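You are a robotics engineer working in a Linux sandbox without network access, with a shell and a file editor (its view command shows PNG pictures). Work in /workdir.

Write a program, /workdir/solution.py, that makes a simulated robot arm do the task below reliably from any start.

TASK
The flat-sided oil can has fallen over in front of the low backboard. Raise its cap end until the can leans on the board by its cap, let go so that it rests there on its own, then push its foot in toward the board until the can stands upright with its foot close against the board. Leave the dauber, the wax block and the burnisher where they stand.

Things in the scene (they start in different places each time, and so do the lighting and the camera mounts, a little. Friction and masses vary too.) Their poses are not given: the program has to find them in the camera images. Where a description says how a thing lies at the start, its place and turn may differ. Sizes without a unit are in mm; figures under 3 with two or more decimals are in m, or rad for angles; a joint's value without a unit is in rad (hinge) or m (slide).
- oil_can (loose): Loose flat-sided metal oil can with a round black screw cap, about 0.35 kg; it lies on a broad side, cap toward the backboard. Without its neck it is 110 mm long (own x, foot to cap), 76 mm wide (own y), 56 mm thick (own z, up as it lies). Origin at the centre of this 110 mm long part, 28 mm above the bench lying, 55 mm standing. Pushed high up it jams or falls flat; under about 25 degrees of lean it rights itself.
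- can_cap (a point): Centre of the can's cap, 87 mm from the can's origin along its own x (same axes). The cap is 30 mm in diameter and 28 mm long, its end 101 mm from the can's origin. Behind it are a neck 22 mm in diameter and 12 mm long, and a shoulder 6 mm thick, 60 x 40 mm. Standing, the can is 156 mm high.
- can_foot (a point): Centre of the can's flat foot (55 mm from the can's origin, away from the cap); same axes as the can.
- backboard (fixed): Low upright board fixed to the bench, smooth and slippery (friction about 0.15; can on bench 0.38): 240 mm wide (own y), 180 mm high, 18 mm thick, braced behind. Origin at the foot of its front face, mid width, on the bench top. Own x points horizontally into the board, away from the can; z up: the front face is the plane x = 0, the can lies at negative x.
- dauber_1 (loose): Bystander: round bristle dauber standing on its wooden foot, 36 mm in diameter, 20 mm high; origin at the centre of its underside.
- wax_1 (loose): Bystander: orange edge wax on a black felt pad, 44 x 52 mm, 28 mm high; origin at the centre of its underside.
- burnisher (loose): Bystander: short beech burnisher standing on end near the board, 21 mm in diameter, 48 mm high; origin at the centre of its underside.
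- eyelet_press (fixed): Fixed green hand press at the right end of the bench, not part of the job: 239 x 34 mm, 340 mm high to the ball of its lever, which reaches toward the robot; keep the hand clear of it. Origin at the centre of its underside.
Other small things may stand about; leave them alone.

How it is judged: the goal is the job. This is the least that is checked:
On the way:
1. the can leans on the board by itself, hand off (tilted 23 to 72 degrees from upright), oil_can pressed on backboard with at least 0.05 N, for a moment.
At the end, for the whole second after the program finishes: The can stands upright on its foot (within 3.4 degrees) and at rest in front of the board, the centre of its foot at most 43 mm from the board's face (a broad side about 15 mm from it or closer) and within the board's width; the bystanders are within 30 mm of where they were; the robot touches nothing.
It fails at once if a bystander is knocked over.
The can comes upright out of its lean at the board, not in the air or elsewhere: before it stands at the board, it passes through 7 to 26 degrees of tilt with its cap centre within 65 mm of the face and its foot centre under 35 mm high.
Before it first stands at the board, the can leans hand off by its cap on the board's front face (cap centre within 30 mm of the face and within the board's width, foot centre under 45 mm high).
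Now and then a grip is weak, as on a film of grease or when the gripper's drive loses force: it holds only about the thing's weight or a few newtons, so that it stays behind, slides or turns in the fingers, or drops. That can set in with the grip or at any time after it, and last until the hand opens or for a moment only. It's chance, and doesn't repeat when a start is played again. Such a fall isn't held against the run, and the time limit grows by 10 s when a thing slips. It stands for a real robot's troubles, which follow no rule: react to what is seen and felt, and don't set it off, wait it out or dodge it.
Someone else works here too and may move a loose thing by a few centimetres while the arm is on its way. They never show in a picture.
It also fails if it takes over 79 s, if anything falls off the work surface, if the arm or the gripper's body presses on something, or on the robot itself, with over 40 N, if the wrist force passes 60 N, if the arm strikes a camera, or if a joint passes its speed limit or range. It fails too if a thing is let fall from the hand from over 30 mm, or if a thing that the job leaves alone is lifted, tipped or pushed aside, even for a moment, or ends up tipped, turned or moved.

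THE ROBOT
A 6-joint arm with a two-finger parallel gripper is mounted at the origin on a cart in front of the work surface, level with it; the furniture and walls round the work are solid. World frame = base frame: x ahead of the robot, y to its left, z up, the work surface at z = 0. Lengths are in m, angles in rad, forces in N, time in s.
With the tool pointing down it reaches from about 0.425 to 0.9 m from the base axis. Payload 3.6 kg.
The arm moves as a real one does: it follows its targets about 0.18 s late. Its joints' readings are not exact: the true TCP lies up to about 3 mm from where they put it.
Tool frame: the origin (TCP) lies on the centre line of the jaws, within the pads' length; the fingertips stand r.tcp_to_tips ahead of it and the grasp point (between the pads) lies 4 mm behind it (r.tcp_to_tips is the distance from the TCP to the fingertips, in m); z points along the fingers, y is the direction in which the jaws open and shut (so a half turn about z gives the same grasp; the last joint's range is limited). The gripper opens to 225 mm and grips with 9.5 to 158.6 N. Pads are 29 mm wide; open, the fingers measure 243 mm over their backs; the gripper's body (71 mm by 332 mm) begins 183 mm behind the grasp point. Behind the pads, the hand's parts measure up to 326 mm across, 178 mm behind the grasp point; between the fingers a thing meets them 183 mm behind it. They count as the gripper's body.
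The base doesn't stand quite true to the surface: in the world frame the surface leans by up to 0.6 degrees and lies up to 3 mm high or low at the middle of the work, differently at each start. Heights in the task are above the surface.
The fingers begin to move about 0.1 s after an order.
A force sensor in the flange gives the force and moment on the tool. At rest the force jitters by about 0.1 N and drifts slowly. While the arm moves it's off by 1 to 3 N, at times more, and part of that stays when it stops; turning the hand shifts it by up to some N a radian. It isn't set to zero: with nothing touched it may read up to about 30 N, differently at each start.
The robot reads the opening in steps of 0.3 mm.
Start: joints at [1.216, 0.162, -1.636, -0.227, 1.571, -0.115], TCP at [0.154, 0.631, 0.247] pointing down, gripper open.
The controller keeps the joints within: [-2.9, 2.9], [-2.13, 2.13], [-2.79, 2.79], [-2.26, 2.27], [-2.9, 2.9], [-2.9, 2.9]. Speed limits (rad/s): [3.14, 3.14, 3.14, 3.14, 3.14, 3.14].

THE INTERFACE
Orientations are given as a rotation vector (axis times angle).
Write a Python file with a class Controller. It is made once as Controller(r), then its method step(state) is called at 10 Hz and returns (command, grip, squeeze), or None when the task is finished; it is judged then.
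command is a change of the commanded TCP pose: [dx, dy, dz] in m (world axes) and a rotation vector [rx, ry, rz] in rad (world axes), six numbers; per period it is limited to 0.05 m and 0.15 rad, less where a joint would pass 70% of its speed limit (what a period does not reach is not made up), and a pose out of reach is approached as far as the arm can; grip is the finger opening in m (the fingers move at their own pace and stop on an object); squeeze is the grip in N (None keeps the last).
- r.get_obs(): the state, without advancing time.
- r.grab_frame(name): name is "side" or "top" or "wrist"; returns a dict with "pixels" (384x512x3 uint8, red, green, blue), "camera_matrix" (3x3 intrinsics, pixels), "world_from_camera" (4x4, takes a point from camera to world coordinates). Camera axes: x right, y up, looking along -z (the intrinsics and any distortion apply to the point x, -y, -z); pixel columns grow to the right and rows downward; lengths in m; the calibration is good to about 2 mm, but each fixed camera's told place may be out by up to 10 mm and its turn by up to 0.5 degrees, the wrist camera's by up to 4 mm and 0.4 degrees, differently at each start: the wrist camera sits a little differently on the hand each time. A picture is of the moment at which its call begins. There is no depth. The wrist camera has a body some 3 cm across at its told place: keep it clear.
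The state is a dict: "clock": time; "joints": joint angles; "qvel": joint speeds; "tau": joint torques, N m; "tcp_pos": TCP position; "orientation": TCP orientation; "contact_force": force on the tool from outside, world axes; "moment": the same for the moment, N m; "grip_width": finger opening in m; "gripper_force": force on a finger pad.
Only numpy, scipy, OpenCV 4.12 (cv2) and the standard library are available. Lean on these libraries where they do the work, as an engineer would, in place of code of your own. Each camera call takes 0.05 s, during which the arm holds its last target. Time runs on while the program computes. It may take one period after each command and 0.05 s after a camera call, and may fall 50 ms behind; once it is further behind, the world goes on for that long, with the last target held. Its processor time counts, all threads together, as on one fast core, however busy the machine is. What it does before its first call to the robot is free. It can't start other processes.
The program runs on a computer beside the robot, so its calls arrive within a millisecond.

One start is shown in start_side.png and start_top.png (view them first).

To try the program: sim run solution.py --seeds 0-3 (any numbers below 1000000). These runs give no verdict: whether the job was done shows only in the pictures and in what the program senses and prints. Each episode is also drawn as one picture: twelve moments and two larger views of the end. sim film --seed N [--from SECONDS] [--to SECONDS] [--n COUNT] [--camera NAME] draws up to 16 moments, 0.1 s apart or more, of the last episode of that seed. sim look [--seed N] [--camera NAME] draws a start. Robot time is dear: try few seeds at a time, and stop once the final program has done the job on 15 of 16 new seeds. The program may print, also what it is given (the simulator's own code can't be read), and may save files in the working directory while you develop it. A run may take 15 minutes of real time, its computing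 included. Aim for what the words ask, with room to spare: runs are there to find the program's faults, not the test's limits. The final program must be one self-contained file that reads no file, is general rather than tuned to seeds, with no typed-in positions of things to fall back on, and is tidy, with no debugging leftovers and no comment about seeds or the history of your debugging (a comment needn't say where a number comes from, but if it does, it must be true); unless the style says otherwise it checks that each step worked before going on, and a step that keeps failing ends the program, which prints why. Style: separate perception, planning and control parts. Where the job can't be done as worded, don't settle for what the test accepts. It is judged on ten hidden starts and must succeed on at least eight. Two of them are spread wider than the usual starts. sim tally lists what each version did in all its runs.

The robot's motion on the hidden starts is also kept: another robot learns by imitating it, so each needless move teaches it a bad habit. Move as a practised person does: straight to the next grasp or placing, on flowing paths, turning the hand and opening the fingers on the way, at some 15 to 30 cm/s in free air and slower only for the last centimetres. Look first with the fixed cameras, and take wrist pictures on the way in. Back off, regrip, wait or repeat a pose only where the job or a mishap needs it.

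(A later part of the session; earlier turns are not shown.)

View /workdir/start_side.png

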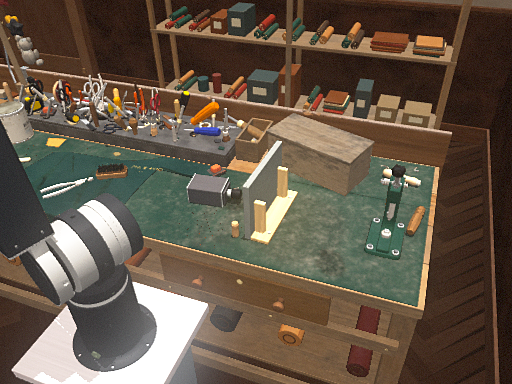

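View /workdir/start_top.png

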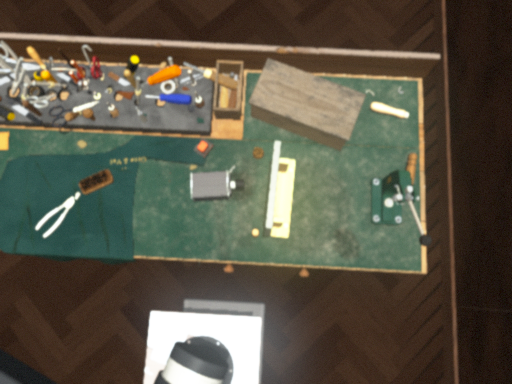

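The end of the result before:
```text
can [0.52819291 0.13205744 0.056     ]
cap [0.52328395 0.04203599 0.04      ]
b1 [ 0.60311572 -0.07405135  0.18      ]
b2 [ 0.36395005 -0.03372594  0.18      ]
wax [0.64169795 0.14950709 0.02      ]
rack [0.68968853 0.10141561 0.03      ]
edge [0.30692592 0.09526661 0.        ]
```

```bash
cd /workdir; cat > ex1.py <<'E'
import numpy as np, pickle
from scipy.spatial.transform import Rotation as R, Slerp
def ori(yaw,pitch):
    # yaw: heading toward board ; tool x points away
    return R.from_euler('z',yaw)*R.from_euler('y',pitch)*R.from_matrix(np.diag([-1,1,-1.]))
class Controller:
    def __init__(s,r):
        s.r=r; s.g=s.run(); s.log=[]
    def step(s,st):
        s.st=st
        return next(s.g,None)
    def mv(s,p,q,T,g,cam=False):
        p0,q0=s.p.copy(),s.q; n=int(T*10)
        sl=Slerp([0,1],R.concatenate([q0,q]))
        for i in range(1,n+1):
            t=i/n; t=t*t*(3-2*t)
            pn=p0+(np.array(p)-p0)*t; qn=sl(t)
            c=np.r_[pn-s.p,(qn*s.q.inv()).as_rotvec()]
            s.p,s.q=pn,qn
            f=s.r.grab_frame('wrist') if cam and i%3==0 else None
            s.log.append(dict(st=s.st,p=pn,q=qn.as_rotvec(),g=g,wrist=f))
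            yield c,g,20
    def snap(s):
        s.log.append(dict(st=s.st,p=s.p,q=s.q.as_rotvec(),g=0,**{n:s.r.grab_frame(n) for n in('wrist','side','top')}))
    def run(s):
        s.p=s.st['tcp_pos'].copy(); s.q=R.from_rotvec(s.st['orientation'])
        y=-np.pi/2-.05
        yield from s.mv([.528,.13,.2],ori(y,.3),2.8,.11,True)
        yield from s.mv([.528,.125,.085],ori(y,.3),1,.11,True)
        yield from s.mv(s.p,s.q,.5,.11); s.snap()
        yield from s.mv([.53,.25,.085],ori(y,0),1,.04)
        yield from s.mv([.53,.25,.03],ori(y,0),1,.04)
        yield from s.mv(s.p,s.q,.5,.04); s.snap()
        yield from s.mv([.53,.13,.12],ori(y,-.6),1.5,.1)
        yield from s.mv(s.p,s.q,.5,.1); s.snap()
        pickle.dump(s.log,open('data/ex1.pkl','wb'))
E
sed -i 's/yield from s.mv(\[.53,.13,.12\]/yield from s.mv([.53,.24,.12]/' ex1.py
sim run ex1.py --seeds 0
cat > v.py <<'E'
import pickle,numpy as np,cv2
np.set_printoptions(precision=3,suppress=True,linewidth=200)
L=pickle.load(open('data/ex1.pkl','rb'))
for l in L: print('%.2f'%l['st']['clock'],l['p'],l['st']['tcp_pos'],l['st']['contact_force'],'%.3f'%l['st']['grip_width'],l['st']['joints'])
ims=[l['wrist']['pixels'][...,::-1] for l in L if l['wrist']][-9:]
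cv2.imwrite('pics/a.png',np.vstack([np.hstack(ims[i:i+3]) for i in (0,3,6)]))
ims=[np.hstack([l['side']['pixels'],l['top']['pixels']])[...,::-1] for l in L if 'side' in l]
cv2.imwrite('pics/b.png',cv2.resize(np.vstack(ims),None,fx=1.4,fy=1.4))
E
python3 v.py
```

View /workdir/pics/a.png

View /workdir/pics/b.png

```text
seed 0: ran (11.15 s)
  peaks (forces smoothed over 0.04 s; joint_speed as a share of its limit): {'wrist_N': 3.6, 'joint_speed': 0.28}
seed 0 drawn, picture: /workdir/pics/film_17_0.png
1 run
0.00 [0.156 0.629 0.246] [0.154 0.631 0.246] [  6.846  13.233 -22.17 ] 0.225 [ 1.216  0.162 -1.636 -0.226  1.571 -0.115]
0.10 [0.16  0.624 0.245] [0.154 0.631 0.246] [  6.854  13.14  -21.92 ] 0.225 [ 1.216  0.162 -1.636 -0.226  1.571 -0.115]
0.20 [0.166 0.615 0.245] [0.155 0.631 0.246] [  5.54   15.703 -20.799] 0.217 [ 1.215  0.161 -1.637 -0.226  1.571 -0.115]
0.35 [0.175 0.603 0.244] [0.158 0.626 0.246] [  5.544  15.968 -21.076] 0.197 [ 1.207  0.151 -1.653 -0.235  1.571 -0.126]
0.45 [0.186 0.589 0.242] [0.163 0.62  0.245] [  5.779  14.96  -21.026] 0.183 [ 1.196  0.137 -1.673 -0.246  1.571 -0.14 ]
0.55 [0.198 0.572 0.241] [0.171 0.61  0.245] [  5.328  15.112 -23.001] 0.170 [ 1.179  0.116 -1.704 -0.261  1.573 -0.16 ]
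0.70 [0.213 0.553 0.239] [0.183 0.594 0.243] [  4.314  14.889 -21.544] 0.150 [ 1.148  0.082 -1.753 -0.286  1.576 -0.196]
0.80 [0.228 0.532 0.237] [0.193 0.581 0.242] [  4.503  15.43  -22.294] 0.136 [ 1.123  0.056 -1.79  -0.304  1.579 -0.226]
0.90 [0.245 0.509 0.235] [0.205 0.565 0.241] [  4.629  13.93  -21.922] 0.123 [ 1.089  0.024 -1.836 -0.326  1.584 -0.266]
1.05 [0.263 0.485 0.233] [0.224 0.539 0.239] [  5.238  15.12  -21.092] 0.111 [ 1.035 -0.024 -1.9   -0.356  1.591 -0.329]
1.15 [0.282 0.46  0.23 ] [0.237 0.522 0.237] [  6.049  15.198 -21.377] 0.110 [ 0.994 -0.055 -1.942 -0.375  1.599 -0.376]
1.25 [0.301 0.434 0.228] [0.254 0.5   0.235] [  5.148  14.667 -21.142] 0.110 [ 0.942 -0.091 -1.988 -0.395  1.609 -0.436]
1.40 [0.321 0.407 0.225] [0.277 0.469 0.232] [  5.158  16.714 -21.815] 0.110 [ 0.863 -0.139 -2.048 -0.419  1.624 -0.526]
1.50 [0.341 0.381 0.223] [0.292 0.449 0.23 ] [  5.636  16.41  -21.015] 0.110 [ 0.806 -0.167 -2.082 -0.432  1.637 -0.59 ]
1.60 [0.361 0.354 0.221] [0.31  0.424 0.228] [  5.693  15.788 -20.331] 0.110 [ 0.737 -0.196 -2.117 -0.443  1.653 -0.667]
1.75 [0.381 0.327 0.218] [0.335 0.391 0.225] [  4.891  15.767 -21.261] 0.110 [ 0.637 -0.229 -2.157 -0.455  1.676 -0.778]
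1.85 [0.4   0.301 0.216] [0.351 0.369 0.223] [  6.029  14.43  -21.282] 0.110 [ 0.57  -0.244 -2.177 -0.459  1.694 -0.852]
1.95 [0.419 0.276 0.213] [0.369 0.345 0.22 ] [  7.529  14.012 -21.355] 0.110 [ 0.493 -0.255 -2.193 -0.461  1.713 -0.938]
2.10 [0.437 0.252 0.211] [0.394 0.311 0.217] [  4.532  14.418 -19.477] 0.110 [ 0.389 -0.262 -2.206 -0.461  1.74  -1.054]
2.20 [0.454 0.229 0.209] [0.41  0.291 0.217] [  3.824  14.036 -20.625] 0.110 [ 0.325 -0.262 -2.208 -0.461  1.757 -1.126]
2.30 [0.47  0.208 0.207] [0.427 0.269 0.216] [  5.467  15.238 -18.021] 0.110 [ 0.256 -0.257 -2.208 -0.461  1.775 -1.204]
2.45 [0.484 0.189 0.205] [0.447 0.238 0.211] [  4.568  14.983 -21.079] 0.110 [ 0.168 -0.239 -2.203 -0.456  1.797 -1.304]
2.55 [0.497 0.172 0.204] [0.46  0.221 0.209] [  4.822  14.035 -19.908] 0.110 [ 0.118 -0.223 -2.192 -0.45   1.811 -1.362]
2.65 [0.507 0.158 0.203] [0.473 0.202 0.208] [  5.948  13.303 -19.76 ] 0.110 [ 0.067 -0.203 -2.177 -0.444  1.824 -1.42 ]
2.80 [0.516 0.146 0.201] [0.49  0.179 0.205] [  6.114  13.522 -21.165] 0.110 [ 0.007 -0.174 -2.155 -0.434  1.839 -1.491]
2.90 [0.523 0.137 0.201] [0.499 0.167 0.204] [  5.807  12.767 -19.331] 0.110 [-0.024 -0.157 -2.14  -0.429  1.848 -1.528]
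3.00 [0.527 0.132 0.2  ] [0.508 0.154 0.203] [  4.834  11.219 -19.279] 0.110 [-0.053 -0.138 -2.124 -0.422  1.855 -1.563]
3.15 [0.528 0.13  0.2  ] [0.518 0.141 0.202] [  5.56   13.022 -20.184] 0.110 [-0.084 -0.115 -2.103 -0.412  1.863 -1.601]
3.25 [0.528 0.13  0.197] [0.523 0.136 0.201] [  5.734  12.581 -19.262] 0.110 [-0.096 -0.104 -2.092 -0.407  1.867 -1.617]
3.35 [0.528 0.129 0.188] [0.526 0.132 0.201] [  5.558  12.174 -18.706] 0.110 [-0.104 -0.096 -2.085 -0.404  1.869 -1.626]
3.45 [0.528 0.129 0.175] [0.526 0.131 0.198] [  3.736  13.356 -19.237] 0.110 [-0.108 -0.09  -2.085 -0.405  1.871 -1.631]
3.60 [0.528 0.128 0.16 ] [0.53  0.13  0.194] [  4.955  13.526 -18.176] 0.110 [-0.11  -0.079 -2.094 -0.43   1.871 -1.633]
3.70 [0.528 0.128 0.143] [0.53  0.129 0.184] [  5.024  12.883 -17.935] 0.110 [-0.111 -0.067 -2.114 -0.46   1.871 -1.635]
3.80 [0.528 0.127 0.125] [0.53  0.129 0.171] [  5.761  12.868 -17.844] 0.110 [-0.112 -0.05  -2.141 -0.503  1.871 -1.636]
3.95 [0.528 0.126 0.11 ] [0.529 0.128 0.15 ] [  5.027  13.962 -19.366] 0.110 [-0.114 -0.02  -2.181 -0.572  1.871 -1.637]
4.05 [0.528 0.126 0.097] [0.53  0.127 0.137] [  5.566  13.273 -18.451] 0.110 [-0.115  0.002 -2.207 -0.62   1.871 -1.639]
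4.15 [0.528 0.125 0.088] [0.53  0.127 0.122] [  5.555  12.462 -20.027] 0.110 [-0.116  0.029 -2.234 -0.672  1.871 -1.64 ]
4.30 [0.528 0.125 0.085] [0.529 0.126 0.104] [  5.409  13.045 -19.622] 0.110 [-0.117  0.064 -2.265 -0.737  1.871 -1.642]
4.40 [0.528 0.125 0.085] [0.53  0.126 0.096] [  4.641  13.644 -19.925] 0.110 [-0.118  0.081 -2.279 -0.769  1.871 -1.642]
4.50 [0.528 0.125 0.085] [0.529 0.125 0.09 ] [  5.422  13.293 -20.517] 0.110 [-0.119  0.093 -2.289 -0.79   1.871 -1.643]
4.60 [0.528 0.125 0.085] [0.529 0.125 0.087] [  5.445  13.569 -19.793] 0.110 [-0.119  0.098 -2.294 -0.801  1.871 -1.643]
4.70 [0.528 0.125 0.085] [0.528 0.125 0.086] [  4.928  13.325 -19.316] 0.110 [-0.119  0.1   -2.296 -0.804  1.871 -1.643]
4.80 [0.528 0.125 0.085] [0.528 0.125 0.086] [  5.159  13.392 -19.513] 0.110 [-0.119  0.101 -2.297 -0.806  1.871 -1.643]
4.90 [0.528 0.125 0.085] [0.528 0.125 0.086] [  5.293  13.37  -19.357] 0.110 [-0.119  0.101 -2.297 -0.806  1.871 -1.643]
4.90 [0.528 0.129 0.085] [0.528 0.125 0.086] [  5.293  13.37  -19.357] 0.110 [-0.119  0.101 -2.297 -0.806  1.871 -1.643]
5.15 [0.528 0.138 0.085] [0.528 0.125 0.086] [  4.607  13.227 -19.73 ] 0.110 [-0.119  0.101 -2.298 -0.807  1.871 -1.643]
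5.25 [0.528 0.152 0.085] [0.529 0.127 0.086] [  5.549   9.903 -19.366] 0.102 [-0.114  0.102 -2.298 -0.81   1.869 -1.641]
5.35 [0.529 0.169 0.085] [0.527 0.133 0.084] [  6.074  10.909 -18.815] 0.089 [-0.091  0.104 -2.298 -0.817  1.853 -1.614]
5.45 [0.529 0.188 0.085] [0.524 0.144 0.082] [  4.068  11.402 -21.062] 0.075 [-0.052  0.11  -2.296 -0.826  1.827 -1.574]
5.55 [0.529 0.206 0.085] [0.523 0.158 0.081] [  5.185  12.619 -18.988] 0.062 [ 0.     0.118 -2.286 -0.834  1.792 -1.521]
5.65 [0.53  0.223 0.085] [0.524 0.175 0.081] [  4.047  12.752 -20.615] 0.048 [ 0.06   0.13  -2.267 -0.835  1.751 -1.461]
5.75 [0.53  0.237 0.085] [0.527 0.193 0.083] [  6.194  12.315 -19.015] 0.041 [ 0.122  0.145 -2.241 -0.834  1.708 -1.399]
5.85 [0.53  0.246 0.085] [0.528 0.21  0.083] [  5.615  13.479 -21.433] 0.040 [ 0.182  0.161 -2.21  -0.82   1.667 -1.34 ]
5.95 [0.53  0.25  0.085] [0.528 0.225 0.083] [  6.815  14.697 -20.503] 0.040 [ 0.233  0.178 -2.179 -0.8    1.63  -1.29 ]
6.05 [0.53  0.25  0.083] [0.528 0.237 0.083] [  5.285  15.528 -21.368] 0.040 [ 0.272  0.192 -2.152 -0.781  1.603 -1.251]
6.15 [0.53  0.25  0.079] [0.528 0.245 0.083] [  4.925  15.283 -21.328] 0.040 [ 0.295  0.201 -2.134 -0.767  1.586 -1.227]
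6.25 [0.53  0.25  0.073] [0.529 0.248 0.083] [  5.075  13.897 -20.766] 0.040 [ 0.306  0.207 -2.125 -0.762  1.577 -1.216]
6.35 [0.53  0.25  0.066] [0.528 0.249 0.08 ] [  4.347  13.327 -21.395] 0.040 [ 0.31   0.214 -2.123 -0.762  1.574 -1.211]
6.45 [0.53  0.25  0.058] [0.531 0.25  0.078] [  4.592  13.678 -21.946] 0.040 [ 0.311  0.223 -2.123 -0.776  1.572 -1.21 ]
6.55 [0.53  0.25  0.049] [0.533 0.251 0.073] [  4.713  12.799 -20.739] 0.040 [ 0.312  0.236 -2.129 -0.799  1.572 -1.209]
6.65 [0.53  0.25  0.042] [0.532 0.251 0.064] [  5.976  13.197 -21.873] 0.040 [ 0.312  0.251 -2.141 -0.824  1.572 -1.209]
6.75 [0.53  0.25  0.036] [0.531 0.251 0.056] [  5.225  13.182 -21.581] 0.040 [ 0.312  0.268 -2.153 -0.851  1.572 -1.208]
6.85 [0.53  0.25  0.032] [0.531 0.25  0.048] [  6.163  13.292 -21.196] 0.040 [ 0.313  0.284 -2.163 -0.877  1.572 -1.208]
6.95 [0.53 0.25 0.03] [0.53  0.25  0.041] [  4.881  13.431 -21.633] 0.040 [ 0.313  0.299 -2.172 -0.9    1.572 -1.208]
7.05 [0.53 0.25 0.03] [0.53  0.25  0.036] [  5.251  12.909 -21.941] 0.040 [ 0.313  0.31  -2.178 -0.918  1.572 -1.208]
7.15 [0.53 0.25 0.03] [0.53  0.25  0.032] [  5.329  13.887 -21.662] 0.040 [ 0.313  0.317 -2.182 -0.928  1.572 -1.208]
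7.25 [0.53 0.25 0.03] [0.53  0.25  0.031] [  5.225  13.696 -22.305] 0.040 [ 0.313  0.32  -2.183 -0.933  1.572 -1.208]
7.35 [0.53 0.25 0.03] [0.53  0.25  0.031] [  5.577  13.675 -21.536] 0.040 [ 0.313  0.321 -2.184 -0.935  1.572 -1.208]
7.45 [0.53 0.25 0.03] [0.53  0.25  0.031] [  5.536  13.467 -21.676] 0.040 [ 0.313  0.321 -2.184 -0.935  1.572 -1.208]
7.55 [0.53 0.25 0.03] [0.53  0.25  0.031] [  5.453  13.524 -21.612] 0.040 [ 0.313  0.321 -2.184 -0.935  1.572 -1.208]
7.55 [0.53  0.25  0.031] [0.53  0.25  0.031] [  5.453  13.524 -21.612] 0.040 [ 0.313  0.321 -2.184 -0.935  1.572 -1.208]
7.80 [0.53  0.25  0.034] [0.53  0.25  0.031] [  5.625  13.686 -21.817] 0.040 [ 0.313  0.321 -2.184 -0.935  1.571 -1.208]
7.90 [0.53  0.249 0.039] [0.53 0.25 0.03] [  7.596  13.995 -17.43 ] 0.048 [ 0.316  0.321 -2.184 -0.934  1.566 -1.205]
8.00 [0.53  0.248 0.046] [0.526 0.249 0.029] [  4.036  12.084 -22.698] 0.061 [ 0.324  0.321 -2.176 -0.913  1.553 -1.196]
8.10 [0.53  0.247 0.053] [0.526 0.248 0.031] [  5.546  12.841 -22.285] 0.075 [ 0.339  0.319 -2.156 -0.878  1.53  -1.182]
8.20 [0.53  0.246 0.062] [0.526 0.247 0.036] [  4.34   13.011 -22.593] 0.088 [ 0.359  0.314 -2.127 -0.829  1.498 -1.161]
8.30 [0.53  0.245 0.071] [0.527 0.247 0.043] [  5.871  12.48  -23.341] 0.098 [ 0.383  0.311 -2.091 -0.768  1.458 -1.135]
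8.40 [0.53  0.245 0.079] [0.527 0.246 0.05 ] [  5.468  12.764 -23.24 ] 0.100 [ 0.41   0.309 -2.047 -0.697  1.415 -1.104]
8.50 [0.53  0.244 0.088] [0.527 0.245 0.06 ] [  5.103  13.233 -24.885] 0.100 [ 0.438  0.309 -1.998 -0.619  1.368 -1.071]
8.60 [0.53  0.243 0.097] [0.528 0.245 0.071] [  5.839  12.2   -24.093] 0.100 [ 0.466  0.311 -1.944 -0.536  1.322 -1.036]
8.70 [0.53  0.242 0.104] [0.529 0.244 0.081] [  5.077  11.891 -24.111] 0.100 [ 0.493  0.32  -1.888 -0.45   1.276 -0.999]
8.80 [0.53  0.241 0.111] [0.529 0.243 0.089] [  5.914  13.202 -25.679] 0.100 [ 0.518  0.333 -1.832 -0.366  1.234 -0.963]
8.90 [0.53  0.24  0.116] [0.529 0.242 0.098] [  5.264  11.911 -25.907] 0.100 [ 0.54   0.348 -1.777 -0.286  1.197 -0.929]
9.00 [0.53  0.24  0.119] [0.529 0.241 0.105] [  4.984  11.81  -25.035] 0.100 [ 0.558  0.364 -1.727 -0.214  1.164 -0.899]
9.10 [0.53 0.24 0.12] [0.529 0.241 0.111] [  4.588  12.349 -26.231] 0.100 [ 0.573  0.378 -1.685 -0.154  1.139 -0.873]
9.20 [0.53 0.24 0.12] [0.529 0.24  0.115] [  5.366  11.783 -26.676] 0.100 [ 0.583  0.39  -1.653 -0.109  1.12  -0.854]
9.30 [0.53 0.24 0.12] [0.529 0.24  0.118] [  5.021  11.968 -26.888] 0.100 [ 0.589  0.397 -1.633 -0.081  1.11  -0.842]
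9.40 [0.53 0.24 0.12] [0.529 0.24  0.119] [  4.952  11.897 -26.356] 0.100 [ 0.591  0.401 -1.623 -0.069  1.105 -0.837]
9.50 [0.53 0.24 0.12] [0.53 0.24 0.12] [  4.959  11.69  -26.843] 0.100 [ 0.592  0.403 -1.619 -0.064  1.103 -0.835]
9.60 [0.53 0.24 0.12] [0.53 0.24 0.12] [  5.342  11.461 -26.507] 0.100 [ 0.592  0.403 -1.617 -0.062  1.103 -0.835]
9.70 [0.53 0.24 0.12] [0.53 0.24 0.12] [  5.06   11.412 -26.713] 0.100 [ 0.592  0.404 -1.616 -0.061  1.102 -0.835]
```

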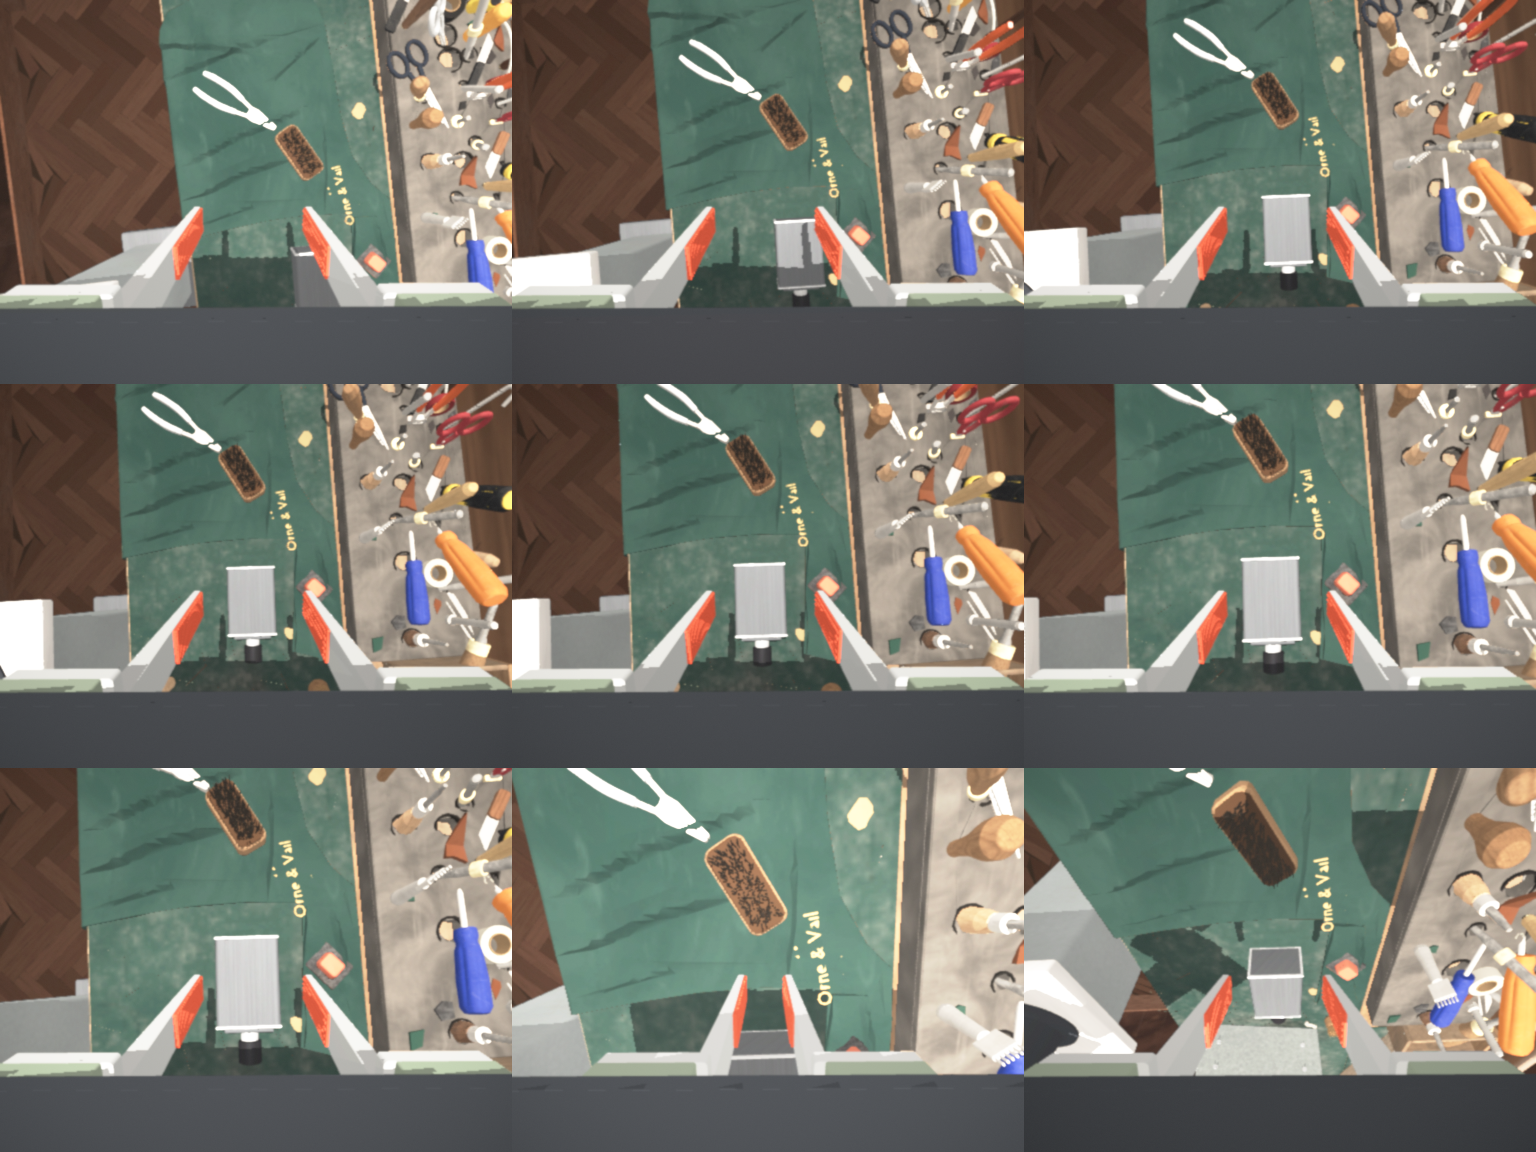

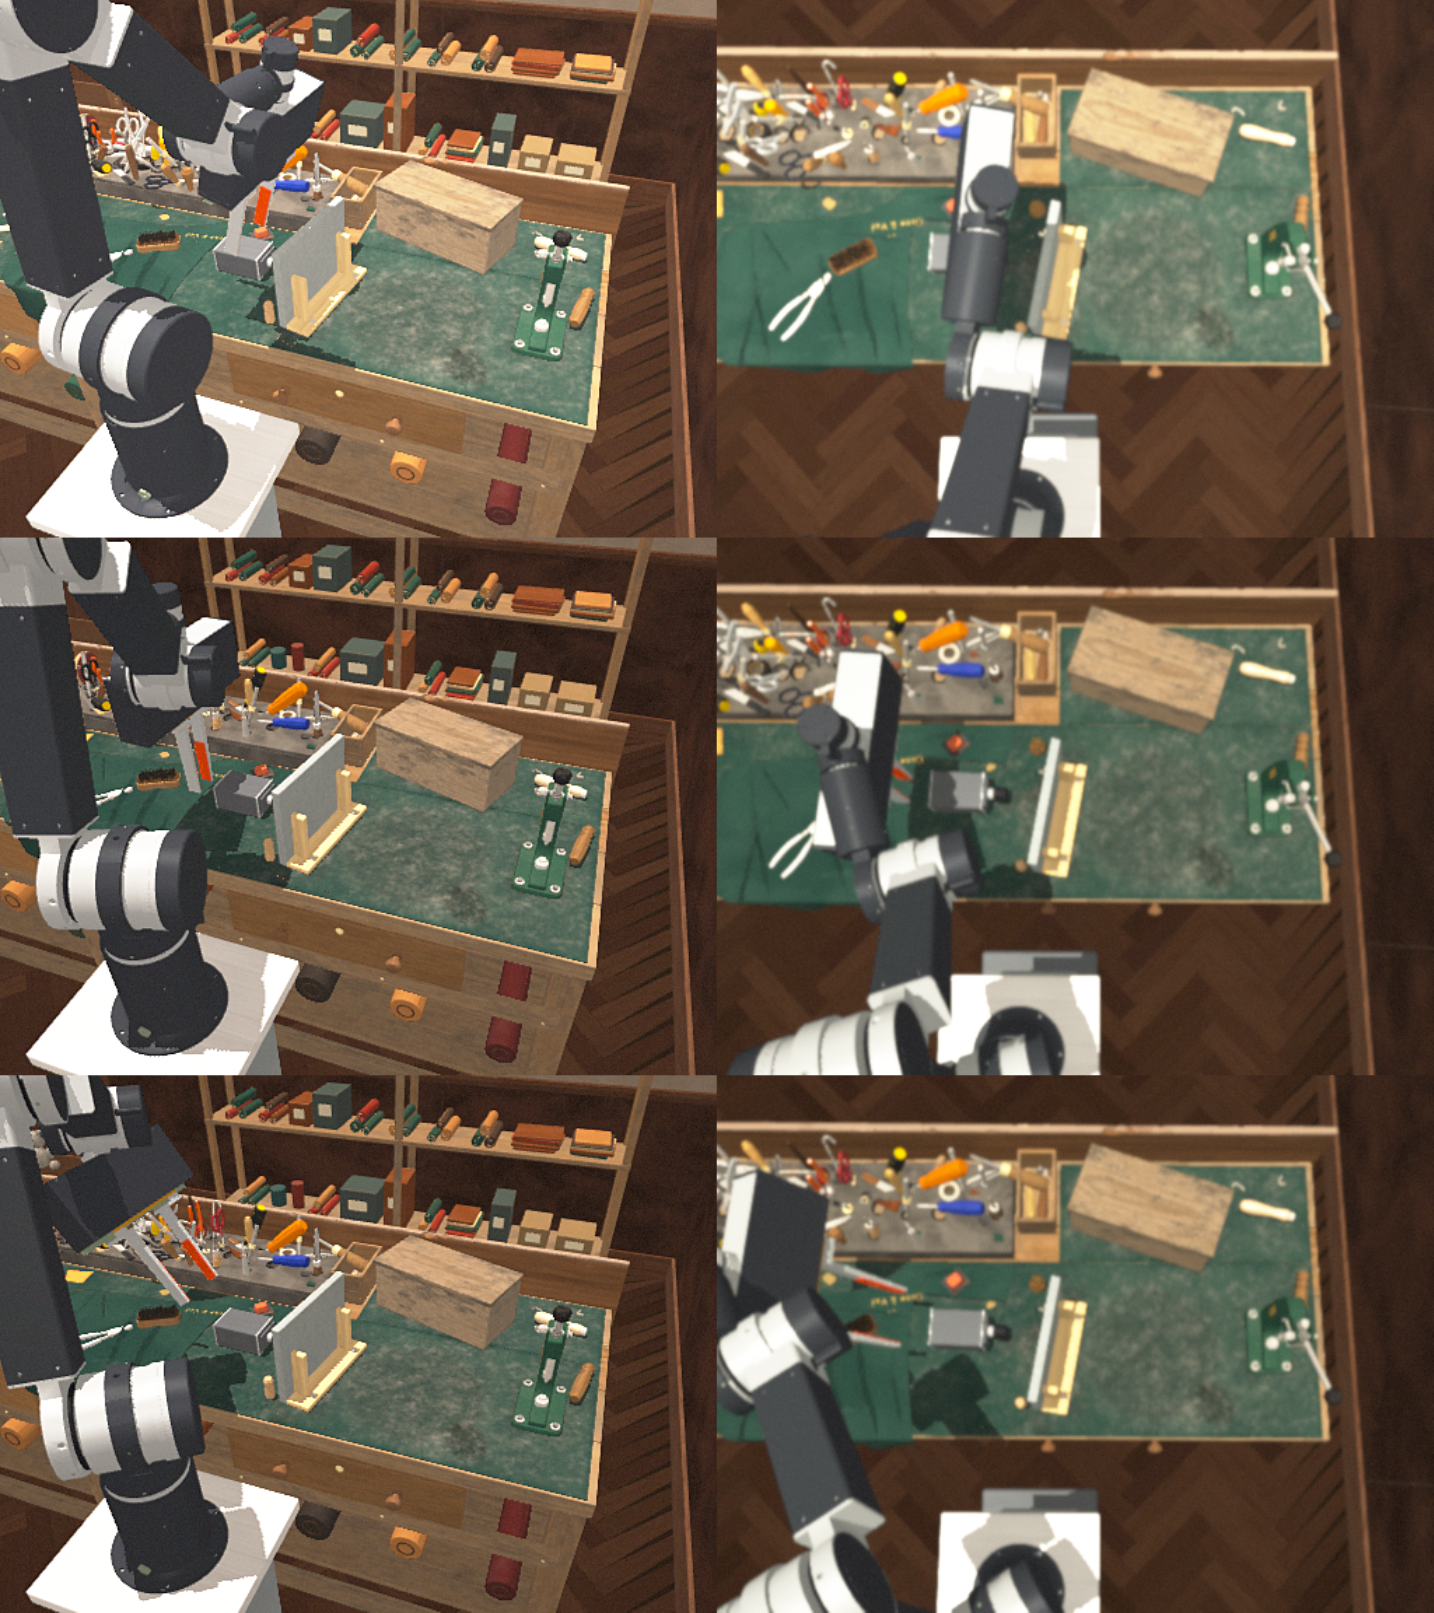

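```bash
cd /workdir; cat > v2.py <<'E'
import pickle,numpy as np,cv2
from scipy.spatial.transform import Rotation as R
np.set_printoptions(precision=4,suppress=True,linewidth=200)
L=[l for l in pickle.load(open('data/ex1.pkl','rb')) if l['wrist']]
for l in L[::3]+L[-3:]:
    T=np.eye(4);T[:3,:3]=R.from_rotvec(l['st']['orientation']).as_matrix();T[:3,3]=l['st']['tcp_pos']
    print((np.linalg.inv(T)@l['wrist']['world_from_camera'])[:3].ravel())
ims=[cv2.resize(l['wrist']['pixels'][150:320,160:350,::-1],None,fx=4.5,fy=4.5,interpolation=cv2.INTER_CUBIC) for l in (L[-8],L[-3],L[-2],L[-1])]
cv2.imwrite('pics/a.png',np.vstack([np.hstack(ims[:2]),np.hstack(ims[2:])]))
E
python3 v2.py
```

View /workdir/pics/a.png

```text
[-0.0008  0.9721  0.2345  0.0976  1.      0.001  -0.0009  0.005  -0.0012  0.2345 -0.9721 -0.2866]
[-0.0008  0.9721  0.2346  0.0976  1.      0.001  -0.001   0.005  -0.0012  0.2346 -0.9721 -0.2866]
[-0.0007  0.9721  0.2346  0.0976  1.      0.001  -0.0009  0.005  -0.0011  0.2346 -0.9721 -0.2865]
[-0.0008  0.9721  0.2346  0.0976  1.      0.001  -0.001   0.005  -0.0012  0.2346 -0.9721 -0.2866]
[-0.0008  0.9721  0.2346  0.0976  1.      0.001  -0.0009  0.005  -0.0011  0.2346 -0.9721 -0.2865]
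[-0.0008  0.9721  0.2346  0.0976  1.      0.001  -0.0009  0.005  -0.0011  0.2346 -0.9721 -0.2865]
[-0.0007  0.9721  0.2346  0.0976  1.      0.001  -0.0009  0.005  -0.0011  0.2346 -0.9721 -0.2865]
[-0.0008  0.9721  0.2346  0.0976  1.      0.001  -0.0009  0.005  -0.0011  0.2346 -0.9721 -0.2865]
```

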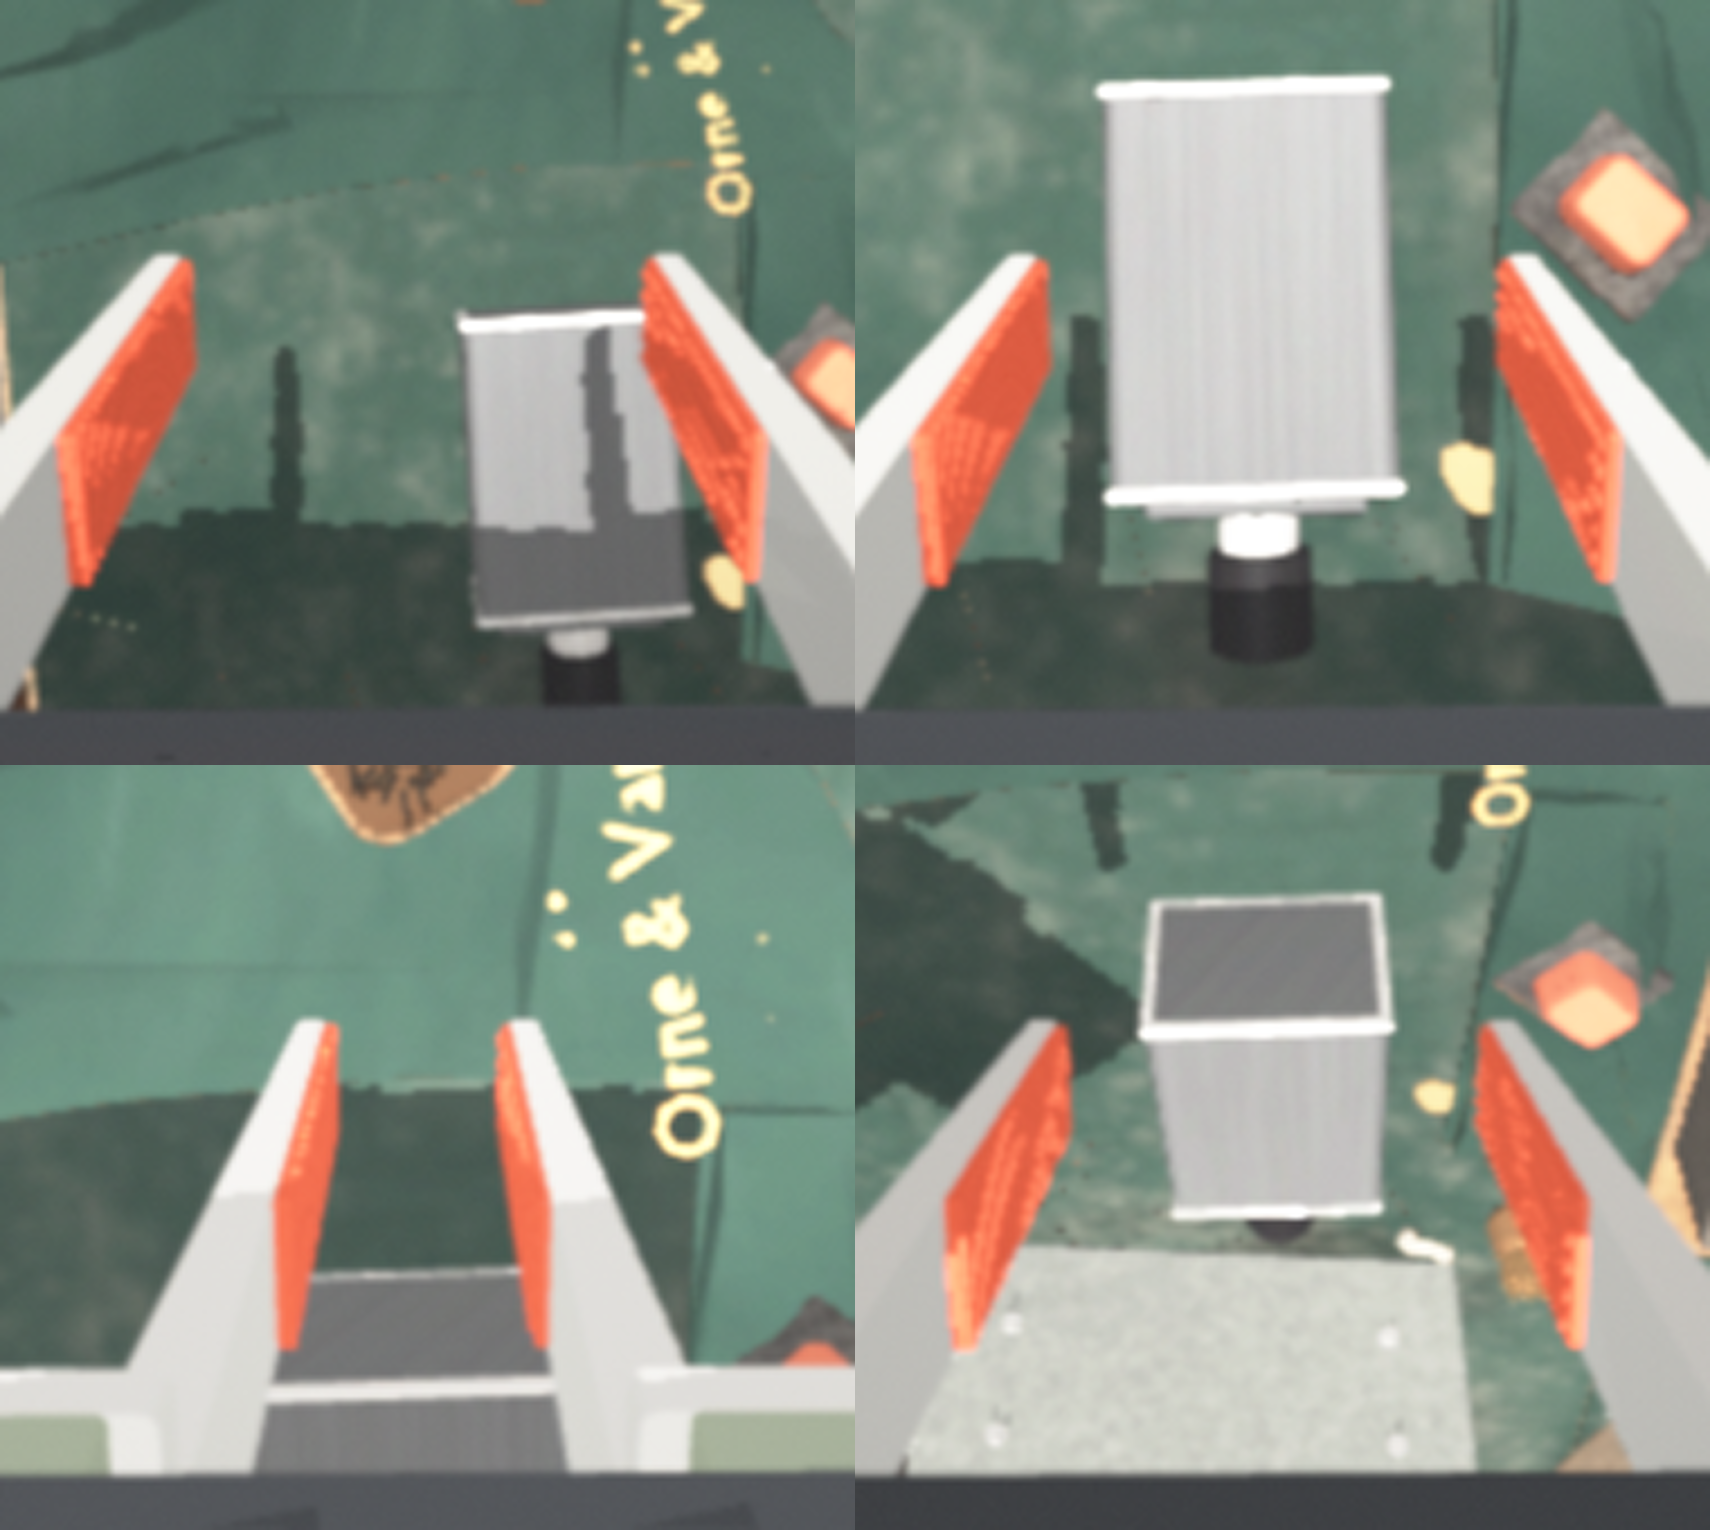

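```bash
cd /workdir; cat > v3.py <<'E'
import pickle,numpy as np,cv2,glob
from scipy.spatial.transform import Rotation as R
np.set_printoptions(precision=1,suppress=True,linewidth=200)
def pads(f,st):
    T=np.eye(4);T[:3,:3]=R.from_rotvec(st['orientation']).as_matrix();T[:3,3]=st['tcp_pos']
    C=np.linalg.inv(T)@f['world_from_camera'];K=f['camera_matrix']
    im=cv2.resize(f['pixels'],None,fx=4,fy=4,interpolation=cv2.INTER_CUBIC).astype(float)
    m=((im[...,0]-im[...,1])>0.27*im[...,0])&(im[...,0]>100)&(im[...,1]<.62*im[...,0]+40)
    m[:4*195]=0;m[4*300:]=0
    n,lab,stt,c=cv2.connectedComponentsWithStats(m.astype(np.uint8))
    out=[]
    for i in sorted(np.argsort(-stt[1:,4])[:2]+1,key=lambda i:c[i,0]):
        cnt=max(cv2.findContours((lab==i).astype(np.uint8),0,1)[0],key=len)
        P=cv2.approxPolyDP(cv2.convexHull(cnt),4,True)[:,0]/4-.375
        d=(C[:3,:3]@np.c_[(P[:,0]-K[0,2])/K[0,0],-(P[:,1]-K[1,2])/K[1,1],-np.ones(len(P))].T).T
        y=np.sign(c[i,0]/4-256)*st['grip_width']/2
        X=C[:3,3]+d*((y-C[1,3])/d[:,1])[:,None]
        out.append(X[:,[0,2]]*1000)
    print('cam',C[:3,3]*1000,K[0,0],K[:2,2],'w',st['grip_width'])
    for o in out: print('   ',*o)
L=[l for l in pickle.load(open('data/ex1.pkl','rb')) if l['wrist']]
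for l in L[-3:]: pads(l['wrist'],l['st'])
for s in range(8):
    d=pickle.load(open(f'data/s{s}.pkl','rb'));pads(d['wrist'],d['st'])
ims=[cv2.resize(l[c]['pixels'][y:y+110,x:x+130,::-1],None,fx=6,fy=6,interpolation=cv2.INTER_CUBIC) for l,c,x,y in ((L[-2],'side',90,100),(L[-1],'side',70,80))]
cv2.imwrite('pics/a.png',np.hstack(ims))
E
python3 v3.py
```

View /workdir/pics/a.png

```text
cam [  97.6    5.  -286.5] 278.0870589444547 [256.2 193.4] w 0.10996900000000001
    [11.   6.8] [ 5.7 12.8] [-18.3   8.4] [-20.1 -88.2] [-15.  -98.3] [  -9.5 -102.3] [  13.1 -102.4] [ 13.9 -16.5]
    [15.  -6.3] [ 17.5 -31.6] [  17.2 -112.3] [  -4.2 -112.7] [  -8.1 -108.7] [-11.6 -97.3] [-13.4   0.2] [9.2 3.8]
cam [  97.6    5.  -286.5] 278.0870589444547 [256.2 193.4] w 0.039888
    [  87.2 -254.6] [  87.2 -259. ] [  89.5 -260.7] [  91.2 -260.3] [  89.8 -254.8]
    [10.  11.1] [-25.1  21.1] [-25.1 -78. ] [-16.2 -95.9] [  -7.  -107.7] [  16.1 -107.6] [ 16.9 -19.3]
cam [  97.6    5.  -286.5] 278.0870589444547 [256.2 193.4] w 0.099997
    [10.9  8.1] [ 0.  16.9] [-19.6   2.2] [-18.7 -88.8] [ -12.5 -101. ] [  14.  -101.4] [ 14.6 -18.5]
    [  83.4 -233.3] [  82.2 -236.6] [  74.2 -241.8] [  71.2 -242.4] [  69.4 -241.7] [  68.5 -240.9] [  67.4 -239.3] [  66.5 -236.9] [  67.9 -234.5] [  73.7 -233. ]
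cam [  97.6    5.  -286.5] 278.0870589444547 [256.2 193.4] w 0.224924
    [ 338.7 -694.4] [ 360.1 -706.1] [ 425.6 -764.5] [-62.1 -53.4] [-14.1 -99.3] [ 11.6 -99.7] [ 36.1 -36.4] [ 242.6 -874.8]
    [12.8 -0. ] [  14.8 -102.4] [ -11.3 -102.4] [-13.  -98.8] [-13.6  -1.7] [-1.9  2.7]
cam [  97.6    5.  -286.5] 278.0870589444547 [256.2 193.4] w 0.224924
    [ 358.5 -666.8] [-59. -58.] [ -11.5 -103.3] [  -9.2 -104.4] [  15.1 -104.4] [ 51.3 -98. ] [ 246.7 -891.6]
    [10.8  8.9] [12.4  0.5] [ 12.6 -95.3] [-14.4 -96.1] [-16.3 -91.5] [-16.3   7.4]
cam [  97.6    5.  -286.5] 278.0870589444547 [256.2 193.4] w 0.224924
    [ 351.  -655.9] [-65.8 -48. ] [-15.  -96.7] [-11.2 -98.5] [ 11.5 -98.7] [ 43.3 -65.5] [ 236.8 -851.4]
    [13.3 -2.3] [ 13.3 -99.1] [ -13.7 -100.5] [-13.9  -0.3] [9.4 2.1]
cam [  97.6    5.  -286.6] 278.0870589444547 [256.2 193.4] w 0.224924
    [ 352.6 -658.2] [-66.1 -47.5] [ -11.3 -100.9] [  15.4 -101.2] [ 42.4 -62. ] [ 237.3 -853.7]
    [14.5  1. ] [  16.3 -101.8] [ -10.2 -101.5] [-11.7 -98.6] [-12.    0.9]
cam [  97.6    5.  -286.6] 278.0870589444547 [256.2 193.4] w 0.224924
    [ 4.  94.2] [-113.6   74. ] [-101.    18.6] [-56.1 -52.4] [-11.7 -95.9] [ -3.1 -97.3] [ 16.2 -95.9] [27.2 -0.3]
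    [16.   3.7] [17.4 -4.3] [ 17.5 -97.8] [ -8.3 -98.5] [-10.3 -94.8] [-10.2   5.5]
cam [  97.6    5.  -286.5] 278.0870589444547 [256.2 193.4] w 0.224924
    [18.3 10.4] [14.4 15.5] [-13.4  15.8] [-66.9 -27.9] [-52.4 -51.5] [ -8.4 -96.5] [ 18.1 -96.4]
    [18.6 -1.8] [  19.5 -101.7] [  -6.5 -100.9] [ -8.3 -97.3] [-8.3  0.3] [14.3  2.6]
cam [  97.6    5.  -286.5] 278.0870589444547 [256.2 193.4] w 0.224924
    [17.  2.] [ 9.8 12. ] [-118.9   33.8] [-119.    29.7] [-59.2 -57.5] [ -11.9 -101.1] [  14.4 -100.3]
    [15.3 -4.7] [  16.8 -104.6] [  -9.3 -105.1] [ -11.  -101.6] [-11.2  -3.4] [11.2 -1.1]
cam [  97.6    5.  -286.5] 278.0870589444547 [256.2 193.4] w 0.224924
    [16.3  8.4] [11.2 16.3] [-93.9  -7.1] [-70.6 -41. ] [-63.8 -49.3] [ -11.1 -101.2] [  15.3 -101.6]
    [  414.8 -1131.1] [  741.5 -2902.1] [-33.8 236.6] [-33.  219.8] [-93.9 113.7] [-114.7   91.6] [-314.9  376.5] [  415.6 -1010.6]
```

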